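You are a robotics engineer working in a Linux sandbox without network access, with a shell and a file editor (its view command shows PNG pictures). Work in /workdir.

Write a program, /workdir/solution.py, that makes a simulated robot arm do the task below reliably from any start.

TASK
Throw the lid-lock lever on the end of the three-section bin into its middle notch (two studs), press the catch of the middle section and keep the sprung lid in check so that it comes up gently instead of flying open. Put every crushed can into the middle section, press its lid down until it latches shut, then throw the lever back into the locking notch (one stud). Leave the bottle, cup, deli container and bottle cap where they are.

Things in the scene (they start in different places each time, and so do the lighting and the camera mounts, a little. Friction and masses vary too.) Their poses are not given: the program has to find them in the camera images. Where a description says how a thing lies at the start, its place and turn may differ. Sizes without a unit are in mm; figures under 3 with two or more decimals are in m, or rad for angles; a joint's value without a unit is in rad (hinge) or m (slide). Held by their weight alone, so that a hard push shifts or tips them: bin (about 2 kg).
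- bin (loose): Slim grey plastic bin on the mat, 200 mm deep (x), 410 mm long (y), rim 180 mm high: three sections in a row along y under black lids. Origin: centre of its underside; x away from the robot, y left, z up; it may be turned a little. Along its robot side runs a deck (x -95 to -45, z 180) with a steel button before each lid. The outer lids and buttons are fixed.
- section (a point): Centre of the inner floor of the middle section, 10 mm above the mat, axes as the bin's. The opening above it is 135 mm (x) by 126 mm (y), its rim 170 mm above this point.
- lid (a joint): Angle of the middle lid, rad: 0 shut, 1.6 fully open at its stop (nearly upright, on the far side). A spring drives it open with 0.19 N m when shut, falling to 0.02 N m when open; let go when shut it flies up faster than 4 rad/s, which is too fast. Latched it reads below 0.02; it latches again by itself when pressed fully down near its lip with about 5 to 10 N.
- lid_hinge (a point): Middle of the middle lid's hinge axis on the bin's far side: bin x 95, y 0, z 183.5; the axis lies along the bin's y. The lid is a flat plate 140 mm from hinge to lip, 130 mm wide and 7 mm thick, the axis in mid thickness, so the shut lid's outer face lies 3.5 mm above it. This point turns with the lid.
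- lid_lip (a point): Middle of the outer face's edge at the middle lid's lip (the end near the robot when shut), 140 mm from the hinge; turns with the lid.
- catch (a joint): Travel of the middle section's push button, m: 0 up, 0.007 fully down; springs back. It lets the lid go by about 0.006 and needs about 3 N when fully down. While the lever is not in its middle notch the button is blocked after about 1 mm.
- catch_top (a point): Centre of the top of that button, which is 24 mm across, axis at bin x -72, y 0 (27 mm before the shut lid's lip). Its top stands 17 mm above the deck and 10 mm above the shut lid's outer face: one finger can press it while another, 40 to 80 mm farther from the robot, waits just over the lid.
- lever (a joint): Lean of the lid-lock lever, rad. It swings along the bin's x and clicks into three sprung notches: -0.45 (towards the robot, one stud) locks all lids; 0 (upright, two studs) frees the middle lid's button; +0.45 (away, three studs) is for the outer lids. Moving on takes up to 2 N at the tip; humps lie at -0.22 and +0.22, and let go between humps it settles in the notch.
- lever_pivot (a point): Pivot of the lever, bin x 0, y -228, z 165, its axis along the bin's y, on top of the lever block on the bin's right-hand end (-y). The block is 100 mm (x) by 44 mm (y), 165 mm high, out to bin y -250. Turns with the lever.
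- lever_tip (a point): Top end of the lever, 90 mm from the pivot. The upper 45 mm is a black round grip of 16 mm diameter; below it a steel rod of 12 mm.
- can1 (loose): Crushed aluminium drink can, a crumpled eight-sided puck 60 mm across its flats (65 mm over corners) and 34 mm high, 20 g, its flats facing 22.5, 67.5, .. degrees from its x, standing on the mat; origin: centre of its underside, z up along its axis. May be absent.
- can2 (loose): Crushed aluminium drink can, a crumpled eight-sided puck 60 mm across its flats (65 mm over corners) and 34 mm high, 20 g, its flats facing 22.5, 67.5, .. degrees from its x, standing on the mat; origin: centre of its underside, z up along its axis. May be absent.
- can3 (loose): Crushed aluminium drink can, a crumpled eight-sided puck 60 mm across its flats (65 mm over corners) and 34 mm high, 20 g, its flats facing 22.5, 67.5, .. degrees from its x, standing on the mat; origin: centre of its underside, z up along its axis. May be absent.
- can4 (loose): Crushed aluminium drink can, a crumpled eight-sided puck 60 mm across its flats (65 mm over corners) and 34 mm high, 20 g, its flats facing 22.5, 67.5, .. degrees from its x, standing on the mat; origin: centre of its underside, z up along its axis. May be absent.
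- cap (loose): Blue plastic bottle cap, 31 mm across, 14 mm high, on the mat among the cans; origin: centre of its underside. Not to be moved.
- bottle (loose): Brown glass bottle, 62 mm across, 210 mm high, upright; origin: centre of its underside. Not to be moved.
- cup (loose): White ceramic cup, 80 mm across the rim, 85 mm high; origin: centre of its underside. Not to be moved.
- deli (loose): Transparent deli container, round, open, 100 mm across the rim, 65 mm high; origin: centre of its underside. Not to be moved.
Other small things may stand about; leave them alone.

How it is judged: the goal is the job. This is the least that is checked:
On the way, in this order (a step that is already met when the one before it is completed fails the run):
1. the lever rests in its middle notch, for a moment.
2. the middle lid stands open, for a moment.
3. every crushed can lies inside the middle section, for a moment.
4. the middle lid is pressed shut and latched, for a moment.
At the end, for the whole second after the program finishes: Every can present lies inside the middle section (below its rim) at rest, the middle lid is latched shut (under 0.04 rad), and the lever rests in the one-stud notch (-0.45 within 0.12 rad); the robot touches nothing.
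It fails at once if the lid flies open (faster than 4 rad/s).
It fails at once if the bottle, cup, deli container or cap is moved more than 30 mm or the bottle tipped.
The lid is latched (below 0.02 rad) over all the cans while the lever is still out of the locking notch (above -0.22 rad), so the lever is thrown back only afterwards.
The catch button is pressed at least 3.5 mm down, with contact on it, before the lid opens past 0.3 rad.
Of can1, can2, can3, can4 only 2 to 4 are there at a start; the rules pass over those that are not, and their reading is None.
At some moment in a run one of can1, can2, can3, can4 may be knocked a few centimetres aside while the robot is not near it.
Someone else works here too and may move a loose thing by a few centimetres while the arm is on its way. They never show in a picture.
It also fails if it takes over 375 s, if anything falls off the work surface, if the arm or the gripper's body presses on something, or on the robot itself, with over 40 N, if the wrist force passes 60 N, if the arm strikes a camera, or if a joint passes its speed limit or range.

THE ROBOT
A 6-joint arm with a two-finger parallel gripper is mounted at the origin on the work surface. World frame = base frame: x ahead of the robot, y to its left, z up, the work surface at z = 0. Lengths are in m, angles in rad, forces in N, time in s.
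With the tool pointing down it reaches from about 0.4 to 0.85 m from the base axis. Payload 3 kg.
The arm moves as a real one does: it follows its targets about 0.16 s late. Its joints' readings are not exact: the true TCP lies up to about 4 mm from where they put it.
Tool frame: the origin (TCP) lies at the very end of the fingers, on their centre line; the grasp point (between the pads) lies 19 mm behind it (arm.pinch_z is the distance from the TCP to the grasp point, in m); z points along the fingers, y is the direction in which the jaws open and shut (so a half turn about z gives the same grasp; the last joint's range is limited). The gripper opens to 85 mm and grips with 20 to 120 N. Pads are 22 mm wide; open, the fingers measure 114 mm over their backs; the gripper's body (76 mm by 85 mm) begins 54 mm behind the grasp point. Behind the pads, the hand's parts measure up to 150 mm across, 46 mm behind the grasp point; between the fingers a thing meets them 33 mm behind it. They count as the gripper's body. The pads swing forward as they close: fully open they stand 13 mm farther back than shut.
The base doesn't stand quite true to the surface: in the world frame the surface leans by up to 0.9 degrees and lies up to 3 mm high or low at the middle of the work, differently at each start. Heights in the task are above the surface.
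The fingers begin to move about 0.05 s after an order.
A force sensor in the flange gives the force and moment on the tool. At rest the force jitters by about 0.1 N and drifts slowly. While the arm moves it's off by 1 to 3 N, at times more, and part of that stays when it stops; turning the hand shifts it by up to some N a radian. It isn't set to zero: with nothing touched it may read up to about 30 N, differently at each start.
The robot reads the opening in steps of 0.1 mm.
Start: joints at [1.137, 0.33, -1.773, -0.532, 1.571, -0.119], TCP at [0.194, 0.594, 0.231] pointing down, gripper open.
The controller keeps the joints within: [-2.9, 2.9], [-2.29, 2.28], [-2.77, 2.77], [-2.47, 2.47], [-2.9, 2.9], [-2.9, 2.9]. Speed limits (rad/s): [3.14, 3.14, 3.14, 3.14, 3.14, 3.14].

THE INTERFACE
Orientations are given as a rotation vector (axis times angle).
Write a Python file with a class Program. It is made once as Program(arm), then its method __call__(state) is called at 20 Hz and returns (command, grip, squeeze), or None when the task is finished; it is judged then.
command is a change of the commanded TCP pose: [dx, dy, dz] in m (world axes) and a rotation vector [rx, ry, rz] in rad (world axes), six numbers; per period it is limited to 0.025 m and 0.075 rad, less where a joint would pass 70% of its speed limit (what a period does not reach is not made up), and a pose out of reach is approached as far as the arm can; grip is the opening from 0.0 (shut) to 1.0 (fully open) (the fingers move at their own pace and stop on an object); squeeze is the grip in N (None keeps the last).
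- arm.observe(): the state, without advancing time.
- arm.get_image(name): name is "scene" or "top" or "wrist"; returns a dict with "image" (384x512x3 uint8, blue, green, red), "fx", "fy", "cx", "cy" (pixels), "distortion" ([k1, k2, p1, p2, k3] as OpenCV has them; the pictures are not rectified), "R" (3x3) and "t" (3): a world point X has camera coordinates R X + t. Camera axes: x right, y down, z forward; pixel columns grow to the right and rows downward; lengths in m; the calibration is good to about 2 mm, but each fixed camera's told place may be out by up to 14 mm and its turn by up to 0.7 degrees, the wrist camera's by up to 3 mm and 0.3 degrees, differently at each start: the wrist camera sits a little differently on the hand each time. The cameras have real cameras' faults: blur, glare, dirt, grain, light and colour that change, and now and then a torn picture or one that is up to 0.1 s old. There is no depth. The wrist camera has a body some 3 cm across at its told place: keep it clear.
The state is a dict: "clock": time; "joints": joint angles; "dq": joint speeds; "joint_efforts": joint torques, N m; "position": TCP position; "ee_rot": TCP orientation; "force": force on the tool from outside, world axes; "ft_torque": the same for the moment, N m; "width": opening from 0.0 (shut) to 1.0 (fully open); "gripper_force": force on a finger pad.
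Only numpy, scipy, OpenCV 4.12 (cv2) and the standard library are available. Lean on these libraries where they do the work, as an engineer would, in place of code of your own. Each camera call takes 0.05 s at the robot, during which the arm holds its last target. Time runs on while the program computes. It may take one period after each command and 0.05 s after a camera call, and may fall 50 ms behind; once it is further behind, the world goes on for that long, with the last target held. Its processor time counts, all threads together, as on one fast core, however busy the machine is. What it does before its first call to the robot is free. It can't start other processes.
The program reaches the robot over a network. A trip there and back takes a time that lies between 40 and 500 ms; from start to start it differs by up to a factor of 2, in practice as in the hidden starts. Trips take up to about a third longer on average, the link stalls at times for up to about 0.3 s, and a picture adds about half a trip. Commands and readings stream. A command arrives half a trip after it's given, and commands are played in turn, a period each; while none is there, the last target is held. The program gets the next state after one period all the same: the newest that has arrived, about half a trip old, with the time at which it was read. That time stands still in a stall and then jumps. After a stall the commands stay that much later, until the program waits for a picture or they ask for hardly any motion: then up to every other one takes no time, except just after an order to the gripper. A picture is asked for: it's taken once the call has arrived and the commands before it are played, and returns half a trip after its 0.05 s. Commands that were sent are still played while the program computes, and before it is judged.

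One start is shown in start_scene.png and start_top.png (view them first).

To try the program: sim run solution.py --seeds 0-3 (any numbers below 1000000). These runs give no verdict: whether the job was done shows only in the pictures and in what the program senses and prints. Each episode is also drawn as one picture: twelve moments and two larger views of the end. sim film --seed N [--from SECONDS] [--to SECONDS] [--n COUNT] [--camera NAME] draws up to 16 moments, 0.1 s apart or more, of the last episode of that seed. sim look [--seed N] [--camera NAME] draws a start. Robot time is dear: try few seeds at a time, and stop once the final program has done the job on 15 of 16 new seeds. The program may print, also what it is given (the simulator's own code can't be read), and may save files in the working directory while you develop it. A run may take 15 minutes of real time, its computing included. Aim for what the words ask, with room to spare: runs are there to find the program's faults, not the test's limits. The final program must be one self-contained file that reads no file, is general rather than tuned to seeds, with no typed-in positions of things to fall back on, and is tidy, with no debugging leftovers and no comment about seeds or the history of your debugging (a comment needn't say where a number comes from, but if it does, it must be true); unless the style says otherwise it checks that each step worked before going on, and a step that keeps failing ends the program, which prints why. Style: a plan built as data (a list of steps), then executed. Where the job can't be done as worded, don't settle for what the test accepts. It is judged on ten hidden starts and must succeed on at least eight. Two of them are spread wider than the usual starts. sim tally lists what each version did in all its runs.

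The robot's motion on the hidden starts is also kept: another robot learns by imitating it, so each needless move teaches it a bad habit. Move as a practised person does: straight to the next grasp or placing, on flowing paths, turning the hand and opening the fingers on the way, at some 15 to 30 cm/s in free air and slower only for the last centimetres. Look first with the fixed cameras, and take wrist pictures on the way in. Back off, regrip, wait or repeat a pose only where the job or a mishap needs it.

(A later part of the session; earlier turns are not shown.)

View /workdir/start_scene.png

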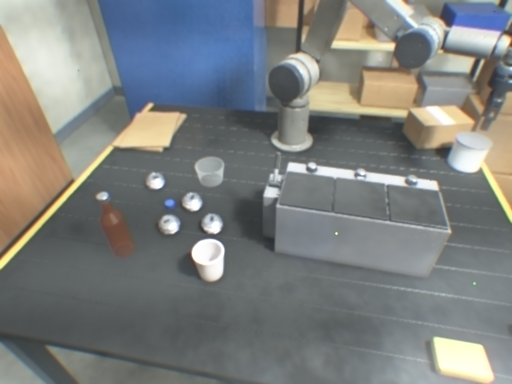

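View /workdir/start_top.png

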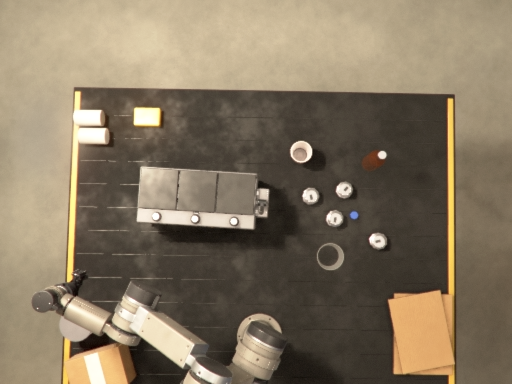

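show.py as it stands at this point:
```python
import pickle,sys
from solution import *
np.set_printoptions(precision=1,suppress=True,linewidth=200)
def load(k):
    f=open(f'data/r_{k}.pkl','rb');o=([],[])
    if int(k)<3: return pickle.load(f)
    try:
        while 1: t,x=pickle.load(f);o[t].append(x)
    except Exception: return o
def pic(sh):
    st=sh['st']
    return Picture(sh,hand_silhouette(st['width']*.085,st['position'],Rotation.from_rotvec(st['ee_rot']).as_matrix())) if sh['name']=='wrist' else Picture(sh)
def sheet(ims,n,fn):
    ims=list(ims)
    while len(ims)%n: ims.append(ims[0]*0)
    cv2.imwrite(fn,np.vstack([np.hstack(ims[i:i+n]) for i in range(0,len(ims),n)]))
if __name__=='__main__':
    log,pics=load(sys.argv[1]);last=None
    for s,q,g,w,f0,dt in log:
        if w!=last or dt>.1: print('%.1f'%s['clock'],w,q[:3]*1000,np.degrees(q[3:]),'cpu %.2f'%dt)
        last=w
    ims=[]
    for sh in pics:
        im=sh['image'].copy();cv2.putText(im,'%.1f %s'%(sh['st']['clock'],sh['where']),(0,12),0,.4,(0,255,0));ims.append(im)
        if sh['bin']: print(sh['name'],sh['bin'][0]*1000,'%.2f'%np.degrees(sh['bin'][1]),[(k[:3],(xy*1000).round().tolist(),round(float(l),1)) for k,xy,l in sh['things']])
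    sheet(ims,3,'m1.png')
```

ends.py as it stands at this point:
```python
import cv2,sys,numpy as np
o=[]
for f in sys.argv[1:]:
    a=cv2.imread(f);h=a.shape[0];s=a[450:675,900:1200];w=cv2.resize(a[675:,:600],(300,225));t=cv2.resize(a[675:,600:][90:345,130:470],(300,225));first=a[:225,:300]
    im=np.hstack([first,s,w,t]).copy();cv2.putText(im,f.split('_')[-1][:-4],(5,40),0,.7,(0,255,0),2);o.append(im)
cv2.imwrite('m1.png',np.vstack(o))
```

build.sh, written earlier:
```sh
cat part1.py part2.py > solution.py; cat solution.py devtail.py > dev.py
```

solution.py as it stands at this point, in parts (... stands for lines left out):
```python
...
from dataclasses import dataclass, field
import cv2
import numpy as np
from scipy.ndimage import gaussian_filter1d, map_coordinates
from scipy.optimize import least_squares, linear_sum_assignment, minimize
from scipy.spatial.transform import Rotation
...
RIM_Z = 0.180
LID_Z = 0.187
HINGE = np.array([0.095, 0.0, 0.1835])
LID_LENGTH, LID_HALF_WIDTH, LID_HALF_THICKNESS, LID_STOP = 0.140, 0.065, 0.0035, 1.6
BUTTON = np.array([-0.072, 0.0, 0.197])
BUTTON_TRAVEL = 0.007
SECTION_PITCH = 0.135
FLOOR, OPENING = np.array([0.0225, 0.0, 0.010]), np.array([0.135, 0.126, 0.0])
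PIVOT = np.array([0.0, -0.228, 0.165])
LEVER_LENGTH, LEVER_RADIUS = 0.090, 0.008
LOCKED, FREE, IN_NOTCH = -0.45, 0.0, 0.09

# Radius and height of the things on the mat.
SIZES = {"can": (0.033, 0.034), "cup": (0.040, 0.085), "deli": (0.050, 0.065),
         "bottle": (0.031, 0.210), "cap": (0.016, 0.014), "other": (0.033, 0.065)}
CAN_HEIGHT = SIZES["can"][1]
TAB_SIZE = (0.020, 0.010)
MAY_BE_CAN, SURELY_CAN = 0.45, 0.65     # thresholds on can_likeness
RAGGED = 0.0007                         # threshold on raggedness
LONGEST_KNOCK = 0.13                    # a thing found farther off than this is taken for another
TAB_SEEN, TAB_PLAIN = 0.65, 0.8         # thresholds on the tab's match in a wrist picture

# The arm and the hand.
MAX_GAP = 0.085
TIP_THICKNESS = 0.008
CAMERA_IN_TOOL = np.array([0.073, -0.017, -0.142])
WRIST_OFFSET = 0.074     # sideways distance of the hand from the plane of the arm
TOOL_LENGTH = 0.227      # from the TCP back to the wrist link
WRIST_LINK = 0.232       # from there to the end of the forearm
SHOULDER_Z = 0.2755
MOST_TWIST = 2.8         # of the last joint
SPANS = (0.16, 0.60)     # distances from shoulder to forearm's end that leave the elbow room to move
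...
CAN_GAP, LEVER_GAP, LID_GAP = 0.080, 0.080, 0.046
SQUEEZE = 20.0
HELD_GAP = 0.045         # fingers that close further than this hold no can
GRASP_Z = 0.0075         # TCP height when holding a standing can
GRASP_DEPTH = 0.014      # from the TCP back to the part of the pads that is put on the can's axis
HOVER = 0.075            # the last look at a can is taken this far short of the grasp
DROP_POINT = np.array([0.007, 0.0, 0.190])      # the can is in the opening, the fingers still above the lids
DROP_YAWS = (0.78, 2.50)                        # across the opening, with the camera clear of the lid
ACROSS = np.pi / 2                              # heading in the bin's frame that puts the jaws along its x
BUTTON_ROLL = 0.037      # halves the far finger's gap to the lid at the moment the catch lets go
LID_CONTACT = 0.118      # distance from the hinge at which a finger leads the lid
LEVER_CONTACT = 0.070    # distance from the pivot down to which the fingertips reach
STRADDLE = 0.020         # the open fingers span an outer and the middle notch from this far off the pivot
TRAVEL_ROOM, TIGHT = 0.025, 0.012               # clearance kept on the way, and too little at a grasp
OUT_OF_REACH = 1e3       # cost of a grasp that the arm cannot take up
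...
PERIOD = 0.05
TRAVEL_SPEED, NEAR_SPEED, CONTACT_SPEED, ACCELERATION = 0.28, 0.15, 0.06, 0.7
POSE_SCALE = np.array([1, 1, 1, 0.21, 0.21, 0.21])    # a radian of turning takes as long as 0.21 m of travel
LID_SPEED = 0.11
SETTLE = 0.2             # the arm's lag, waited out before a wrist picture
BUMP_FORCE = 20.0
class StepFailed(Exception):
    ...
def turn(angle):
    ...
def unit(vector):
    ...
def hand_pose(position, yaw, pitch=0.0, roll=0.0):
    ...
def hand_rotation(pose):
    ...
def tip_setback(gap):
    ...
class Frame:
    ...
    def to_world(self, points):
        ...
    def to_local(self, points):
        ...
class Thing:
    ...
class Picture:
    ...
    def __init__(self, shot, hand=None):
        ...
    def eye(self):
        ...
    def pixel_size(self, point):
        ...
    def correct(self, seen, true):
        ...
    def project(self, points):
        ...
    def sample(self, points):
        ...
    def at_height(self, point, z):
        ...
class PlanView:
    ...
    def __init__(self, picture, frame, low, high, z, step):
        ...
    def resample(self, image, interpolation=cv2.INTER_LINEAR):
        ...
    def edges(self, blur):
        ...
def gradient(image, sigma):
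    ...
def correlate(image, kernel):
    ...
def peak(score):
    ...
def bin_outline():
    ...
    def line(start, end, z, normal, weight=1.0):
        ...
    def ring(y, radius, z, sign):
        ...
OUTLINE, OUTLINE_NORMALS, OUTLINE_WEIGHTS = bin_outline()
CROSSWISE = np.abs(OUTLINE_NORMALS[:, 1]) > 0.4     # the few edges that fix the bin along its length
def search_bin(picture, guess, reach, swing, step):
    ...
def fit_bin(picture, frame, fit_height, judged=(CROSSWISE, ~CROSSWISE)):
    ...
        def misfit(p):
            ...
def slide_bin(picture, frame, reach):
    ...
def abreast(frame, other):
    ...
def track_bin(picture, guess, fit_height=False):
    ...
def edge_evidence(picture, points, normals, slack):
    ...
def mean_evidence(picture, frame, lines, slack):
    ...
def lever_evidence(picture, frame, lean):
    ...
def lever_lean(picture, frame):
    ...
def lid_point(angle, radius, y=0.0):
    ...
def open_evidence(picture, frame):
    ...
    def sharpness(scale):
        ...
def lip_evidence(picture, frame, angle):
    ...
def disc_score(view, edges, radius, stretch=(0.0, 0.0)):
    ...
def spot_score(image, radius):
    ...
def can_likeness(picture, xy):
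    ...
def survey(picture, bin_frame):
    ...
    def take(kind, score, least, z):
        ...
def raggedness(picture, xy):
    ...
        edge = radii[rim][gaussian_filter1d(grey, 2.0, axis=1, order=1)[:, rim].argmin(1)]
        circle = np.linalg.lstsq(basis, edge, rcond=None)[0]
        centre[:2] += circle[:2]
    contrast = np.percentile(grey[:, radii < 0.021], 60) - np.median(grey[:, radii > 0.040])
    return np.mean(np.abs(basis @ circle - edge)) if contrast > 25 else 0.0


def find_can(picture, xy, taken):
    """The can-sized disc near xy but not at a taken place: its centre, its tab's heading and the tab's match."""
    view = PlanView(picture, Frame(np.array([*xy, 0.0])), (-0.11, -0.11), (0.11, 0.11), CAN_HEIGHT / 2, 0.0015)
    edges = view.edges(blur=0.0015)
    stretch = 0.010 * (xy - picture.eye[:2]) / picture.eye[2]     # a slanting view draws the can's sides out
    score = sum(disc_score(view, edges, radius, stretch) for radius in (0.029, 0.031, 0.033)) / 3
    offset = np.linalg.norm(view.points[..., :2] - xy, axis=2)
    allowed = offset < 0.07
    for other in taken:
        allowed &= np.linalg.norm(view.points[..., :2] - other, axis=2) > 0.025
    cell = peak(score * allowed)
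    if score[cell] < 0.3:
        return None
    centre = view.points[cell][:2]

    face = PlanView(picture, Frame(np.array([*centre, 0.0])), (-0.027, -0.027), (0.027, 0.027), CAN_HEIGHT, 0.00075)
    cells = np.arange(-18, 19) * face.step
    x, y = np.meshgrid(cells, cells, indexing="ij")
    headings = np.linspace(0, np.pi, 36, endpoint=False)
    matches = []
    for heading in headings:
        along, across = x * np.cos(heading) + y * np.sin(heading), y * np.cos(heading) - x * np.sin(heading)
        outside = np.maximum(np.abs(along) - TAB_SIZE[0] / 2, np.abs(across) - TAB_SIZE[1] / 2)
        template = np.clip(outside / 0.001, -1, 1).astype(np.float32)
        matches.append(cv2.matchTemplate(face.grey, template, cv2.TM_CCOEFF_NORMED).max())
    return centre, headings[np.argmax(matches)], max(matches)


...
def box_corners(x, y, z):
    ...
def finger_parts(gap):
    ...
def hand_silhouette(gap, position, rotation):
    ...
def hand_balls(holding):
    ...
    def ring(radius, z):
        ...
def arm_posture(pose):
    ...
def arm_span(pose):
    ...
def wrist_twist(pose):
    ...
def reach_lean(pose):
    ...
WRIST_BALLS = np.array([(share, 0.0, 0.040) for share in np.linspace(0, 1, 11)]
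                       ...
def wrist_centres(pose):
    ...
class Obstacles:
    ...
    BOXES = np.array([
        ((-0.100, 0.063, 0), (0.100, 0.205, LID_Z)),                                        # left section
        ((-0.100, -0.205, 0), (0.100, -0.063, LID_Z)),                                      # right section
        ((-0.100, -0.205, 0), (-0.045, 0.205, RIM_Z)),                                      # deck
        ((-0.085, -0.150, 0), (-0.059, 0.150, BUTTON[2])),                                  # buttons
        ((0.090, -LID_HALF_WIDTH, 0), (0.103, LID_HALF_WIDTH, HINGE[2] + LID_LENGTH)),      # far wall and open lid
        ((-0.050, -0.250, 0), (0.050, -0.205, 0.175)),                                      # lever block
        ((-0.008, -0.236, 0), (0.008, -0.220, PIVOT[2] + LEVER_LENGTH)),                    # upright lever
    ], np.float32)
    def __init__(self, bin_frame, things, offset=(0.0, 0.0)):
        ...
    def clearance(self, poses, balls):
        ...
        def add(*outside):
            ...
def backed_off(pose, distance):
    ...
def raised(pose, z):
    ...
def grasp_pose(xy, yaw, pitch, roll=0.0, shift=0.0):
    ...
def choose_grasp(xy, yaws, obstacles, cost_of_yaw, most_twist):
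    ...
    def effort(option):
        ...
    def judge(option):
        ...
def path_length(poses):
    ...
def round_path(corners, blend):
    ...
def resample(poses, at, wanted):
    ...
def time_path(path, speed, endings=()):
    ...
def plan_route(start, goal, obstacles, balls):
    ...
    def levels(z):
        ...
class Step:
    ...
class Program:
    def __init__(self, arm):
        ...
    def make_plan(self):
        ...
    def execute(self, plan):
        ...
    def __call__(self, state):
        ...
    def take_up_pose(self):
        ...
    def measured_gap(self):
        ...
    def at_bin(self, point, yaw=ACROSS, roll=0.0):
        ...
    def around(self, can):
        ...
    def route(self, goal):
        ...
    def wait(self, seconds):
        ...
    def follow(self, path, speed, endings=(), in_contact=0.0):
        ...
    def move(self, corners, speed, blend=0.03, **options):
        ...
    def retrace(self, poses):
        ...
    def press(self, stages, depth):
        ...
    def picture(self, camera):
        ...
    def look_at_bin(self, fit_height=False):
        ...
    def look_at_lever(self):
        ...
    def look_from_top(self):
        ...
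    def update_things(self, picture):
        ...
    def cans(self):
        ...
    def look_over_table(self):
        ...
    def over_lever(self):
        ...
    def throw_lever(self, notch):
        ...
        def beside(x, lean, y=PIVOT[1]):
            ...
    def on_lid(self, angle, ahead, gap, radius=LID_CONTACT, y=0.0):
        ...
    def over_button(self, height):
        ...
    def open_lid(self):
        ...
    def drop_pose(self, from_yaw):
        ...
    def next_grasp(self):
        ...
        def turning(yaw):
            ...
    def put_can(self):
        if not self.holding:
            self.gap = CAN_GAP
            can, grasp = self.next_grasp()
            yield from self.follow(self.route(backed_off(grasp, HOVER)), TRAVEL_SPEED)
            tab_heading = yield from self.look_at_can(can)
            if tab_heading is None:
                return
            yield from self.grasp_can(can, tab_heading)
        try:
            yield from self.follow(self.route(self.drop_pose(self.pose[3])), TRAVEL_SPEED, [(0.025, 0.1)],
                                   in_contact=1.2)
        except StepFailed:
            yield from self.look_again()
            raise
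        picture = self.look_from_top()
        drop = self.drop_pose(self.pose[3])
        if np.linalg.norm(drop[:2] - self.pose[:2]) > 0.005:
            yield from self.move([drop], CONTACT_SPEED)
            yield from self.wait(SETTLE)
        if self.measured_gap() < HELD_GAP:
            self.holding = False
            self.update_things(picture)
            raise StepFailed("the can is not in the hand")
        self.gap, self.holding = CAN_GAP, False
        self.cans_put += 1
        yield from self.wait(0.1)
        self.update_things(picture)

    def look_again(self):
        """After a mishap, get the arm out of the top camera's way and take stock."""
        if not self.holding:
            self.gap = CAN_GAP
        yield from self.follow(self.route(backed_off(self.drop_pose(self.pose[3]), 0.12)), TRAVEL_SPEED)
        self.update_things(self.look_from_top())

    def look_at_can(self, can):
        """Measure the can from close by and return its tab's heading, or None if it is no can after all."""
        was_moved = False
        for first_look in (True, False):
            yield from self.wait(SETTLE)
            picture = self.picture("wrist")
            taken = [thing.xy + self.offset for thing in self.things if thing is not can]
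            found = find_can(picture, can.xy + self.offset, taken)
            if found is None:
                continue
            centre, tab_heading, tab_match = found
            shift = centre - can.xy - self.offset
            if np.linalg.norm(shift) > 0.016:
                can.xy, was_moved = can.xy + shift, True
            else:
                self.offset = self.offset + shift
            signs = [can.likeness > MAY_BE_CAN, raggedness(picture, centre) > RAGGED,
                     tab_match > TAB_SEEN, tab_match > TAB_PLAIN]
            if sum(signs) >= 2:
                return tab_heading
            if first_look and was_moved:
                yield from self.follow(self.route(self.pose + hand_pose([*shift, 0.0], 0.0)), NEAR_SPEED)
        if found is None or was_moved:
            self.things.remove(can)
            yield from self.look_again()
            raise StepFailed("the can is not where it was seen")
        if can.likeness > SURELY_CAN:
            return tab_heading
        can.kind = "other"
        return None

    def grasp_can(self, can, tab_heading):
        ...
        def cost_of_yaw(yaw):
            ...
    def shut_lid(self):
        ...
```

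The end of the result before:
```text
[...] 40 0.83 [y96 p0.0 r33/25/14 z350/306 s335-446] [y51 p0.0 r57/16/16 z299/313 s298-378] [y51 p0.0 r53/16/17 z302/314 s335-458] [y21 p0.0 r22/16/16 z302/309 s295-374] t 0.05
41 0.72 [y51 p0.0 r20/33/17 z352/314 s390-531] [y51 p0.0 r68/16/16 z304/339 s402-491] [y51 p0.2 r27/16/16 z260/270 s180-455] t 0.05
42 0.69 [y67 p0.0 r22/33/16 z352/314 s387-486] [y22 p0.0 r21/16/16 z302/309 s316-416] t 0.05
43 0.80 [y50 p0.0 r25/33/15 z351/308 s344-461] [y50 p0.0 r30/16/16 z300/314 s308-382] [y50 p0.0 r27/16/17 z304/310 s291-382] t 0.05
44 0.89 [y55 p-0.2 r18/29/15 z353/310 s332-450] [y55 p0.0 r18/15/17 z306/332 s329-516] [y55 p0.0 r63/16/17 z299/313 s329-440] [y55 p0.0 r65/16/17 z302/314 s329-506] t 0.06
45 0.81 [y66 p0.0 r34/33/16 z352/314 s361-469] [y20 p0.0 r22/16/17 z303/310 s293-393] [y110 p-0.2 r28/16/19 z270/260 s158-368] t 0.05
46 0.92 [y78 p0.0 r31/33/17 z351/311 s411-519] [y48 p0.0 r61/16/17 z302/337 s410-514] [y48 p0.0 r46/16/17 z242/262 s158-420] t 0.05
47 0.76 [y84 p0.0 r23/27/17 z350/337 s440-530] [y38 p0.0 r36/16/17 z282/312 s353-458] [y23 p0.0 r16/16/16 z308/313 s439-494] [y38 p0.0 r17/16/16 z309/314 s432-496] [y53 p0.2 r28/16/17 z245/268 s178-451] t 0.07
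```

```bash
cd /workdir && cp solution.py oldsol.py && cat > e.py <<'E'
def rep(f,a,b):
    s=open(f).read(); assert s.count(a)==1,(a,s.count(a)); open(f,'w').write(s.replace(a,b))
rep('part1.py',"RAGGED = 0.0007                         # threshold on raggedness\n","RAGGED, TAB_SEEN = 0.00055, 0.8         # thresholds on a can's raggedness and its tab's match, from close by\n")
rep('part1.py',"TAB_SEEN, TAB_PLAIN = 0.65, 0.8         # thresholds on the tab's match in a wrist picture\n","")
rep('part2.py','''            signs = [can.likeness > MAY_BE_CAN, raggedness(picture, centre) > RAGGED,
                     tab_match > TAB_SEEN, tab_match > TAB_PLAIN]
            if sum(signs) >= 2:
''','''            if tab_match > TAB_SEEN or raggedness(picture, centre) > RAGGED:
''')
rep('part1.py',"(-0.11, -0.11), (0.11, 0.11)","(-0.135, -0.135), (0.135, 0.135)")
rep('part1.py',"allowed = offset < 0.07","allowed = offset < 0.10")
rep('part1.py',"cell = peak(score * allowed)","cell = peak((score - 1.5 * offset) * allowed)     # of two that match alike, the nearer")
E
python3 e.py; sh build.sh; awk 'length>120{print FNR": "length}' solution.py; python3 - <<'E'
from show import *
import oldsol,time
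n=0;T=0;rng=np.random.default_rng(0);bad=[]
for k in range(8,28):
    log,pics=load(k)
    for sh in pics:
        if sh['where'][0]!='look_at_can': continue
        p=pic(sh);th=[Thing(*x) for x in sh['things']];c=min(th,key=lambda x:np.linalg.norm(x.xy-sh['st']['position'][:2]));tk=[x.xy for x in th if x is not c]
        if k==26 and 40<sh['st']['clock']<43: tk=[x.xy for x in th if x.kind!='can']
        a=oldsol.find_can(p,c.xy,tk);t=time.process_time();b=find_can(p,c.xy,tk);T+=time.process_time()-t;n+=1
        if a is None or b is None or np.linalg.norm(a[0]-b[0])>.0025: print(k,c.xy*1000,a and (a[0]*1000,round(a[2],2)),b and (b[0]*1000,round(b[2],2)))
print(n,T/n)
E
md5sum solution.py; sim run solution.py --seeds 243,250-252
```

```text
10 [ 390.2 -331.3] (array([ 385.2, -331.8]), np.float32(0.79)) (array([ 424.7, -406.3]), np.float32(0.87))
14 [ 390.2 -331.3] (array([ 385.2, -331.8]), np.float32(0.79)) (array([ 423.2, -406.3]), np.float32(0.87))
59 0.12021909776271174
4ca9ac232bcb0475f58869535000521e  solution.py
seed 243: ran (58.91 s, 1.66 s of it while the program computed)
  peaks (forces smoothed over 0.04 s; joint_speed as a share of its limit): {'wrist_N': 17.21, 'joint_speed': 0.38}; upsets: ['can1 knocked at 36.7 s']
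  printed:
    3 cans are in, the lid is latched and the lever is in its locking notch.
seed 250: ran (70.2 s, 1.95 s of it while the program computed)
  peaks (forces smoothed over 0.04 s; joint_speed as a share of its limit): {'wrist_N': 17.25, 'joint_speed': 0.37}
  printed:
    4 cans are in, the lid is latched and the lever is in its locking notch.
seed 251: ran (62.02 s, 1.57 s of it while the program computed)
  peaks (forces smoothed over 0.04 s; joint_speed as a share of its limit): {'wrist_N': 18.04, 'joint_speed': 0.53}; upsets: ['can1 was moved 26 mm at 30.8 s', 'can4 knocked at 44.2 s']
  printed:
    3 cans are in, the lid is latched and the lever is in its locking notch.
seed 252: ran (49.74 s, 1.29 s of it while the program computed)
  peaks (forces smoothed over 0.04 s; joint_speed as a share of its limit): {'wrist_N': 18.34, 'joint_speed': 0.34}; upsets: ['can1 knocked at 12.3 s']
  printed:
    2 cans are in, the lid is latched and the lever is in its locking notch.
seed 243 drawn, picture: /workdir/pics/film_69_243.png
seed 250 drawn, picture: /workdir/pics/film_69_250.png
seed 251 drawn, picture: /workdir/pics/film_69_251.png
seed 252 drawn, picture: /workdir/pics/film_69_252.png
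4 run
```

```bash
cd /workdir && python3 ends.py pics/film_69_2*.png && cp m1.png m3.png; sed -i 's/(score - 1.5 \* offset)/(score - 3.0 * offset)/; s/- other, axis=2) > 0.025/- other, axis=2) > 0.040/' part1.py && sh build.sh && python3 - <<'E'
from show import *
import oldsol
n=0
for k in range(8,28):
    log,pics=load(k)
    for sh in pics:
        if sh['where'][0]!='look_at_can': continue
        p=pic(sh);th=[Thing(*x) for x in sh['things']];c=min(th,key=lambda x:np.linalg.norm(x.xy-sh['st']['position'][:2]));tk=[x.xy for x in th if x is not c]
        if k==26 and 40<sh['st']['clock']<43: tk=[x.xy for x in th if x.kind!='can']
        a=oldsol.find_can(p,c.xy,tk);b=find_can(p,c.xy,tk);n+=1
        if a is None or b is None or np.linalg.norm(a[0]-b[0])>.0014 or k==26: print(k,c.xy*1000,a and (a[0]*1000,round(a[2],2)),b and (b[0]*1000,round(b[2],2)))
print(n)
E
grep -n "def find_can" -A16 solution.py
```

View /workdir/m3.png

```text
8 [ 408.1 -451.5] (array([ 397.1, -449. ]), np.float32(0.94)) (array([ 396.1, -450. ]), np.float32(0.93))
9 [ 552.8 -278.8] (array([ 543.3, -280.8]), np.float32(0.97)) (array([ 542.3, -281.8]), np.float32(0.96))
12 [661.8 -98. ] (array([671.8, -92.5]), np.float32(0.92)) (array([670.8, -93.5]), np.float32(0.93))
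14 [ 580.9 -105.3] (array([ 574.4, -104.3]), np.float32(0.84)) (array([ 576.4, -103.8]), np.float32(0.84))
24 [ 637.1 -226.1] (array([ 629.1, -229.6]), np.float32(0.97)) (array([ 628.1, -230.6]), np.float32(0.97))
25 [ 555.7 -370.2] (array([ 592.7, -349.7]), np.float32(0.89)) (array([ 591.7, -350.7]), np.float32(0.89))
26 [ 390.4 -214.9] (array([ 382.4, -216.9]), np.float32(0.92)) (array([ 382.9, -216.4]), np.float32(0.91))
26 [ 475.2 -274.9] (array([ 465.7, -278.4]), np.float32(0.95)) (array([ 466.2, -277.9]), np.float32(0.95))
26 [ 454.1 -410.1] (array([ 506.1, -364.1]), np.float32(0.93)) (array([ 506.6, -362.1]), np.float32(0.92))
26 [ 454.1 -410.1] (array([ 506.1, -364.1]), np.float32(0.92)) (array([ 506.6, -362.1]), np.float32(0.91))
26 [ 517.5 -359.7] (array([ 505. , -363.2]), np.float32(0.95)) (array([ 505.5, -362.7]), np.float32(0.95))
27 [ 414.7 -370.2] (array([ 409.7, -367.7]), np.float32(0.82)) (array([ 408.7, -368.7]), np.float32(0.82))
59
493:def find_can(picture, xy, taken):
494-    """The can-sized disc near xy but not at a taken place: its centre, its tab's heading and the tab's match."""
495-    view = PlanView(picture, Frame(np.array([*xy, 0.0])), (-0.135, -0.135), (0.135, 0.135), CAN_HEIGHT / 2, 0.0015)
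496-    edges = view.edges(blur=0.0015)
497-    stretch = 0.010 * (xy - picture.eye[:2]) / picture.eye[2]     # a slanting view draws the can's sides out
498-    score = sum(disc_score(view, edges, radius, stretch) for radius in (0.029, 0.031, 0.033)) / 3
499-    offset = np.linalg.norm(view.points[..., :2] - xy, axis=2)
500-    allowed = offset < 0.10
501-    for other in taken:
502-        allowed &= np.linalg.norm(view.points[..., :2] - other, axis=2) > 0.040
503-    cell = peak((score - 3.0 * offset) * allowed)     # of two that match alike, the nearer
504-    if score[cell] < 0.3:
505-        return None
506-    centre = view.points[cell][:2]
507-
508-    face = PlanView(picture, Frame(np.array([*centre, 0.0])), (-0.027, -0.027), (0.027, 0.027), CAN_HEIGHT, 0.00075)
509-    cells = np.arange(-18, 19) * face.step
```

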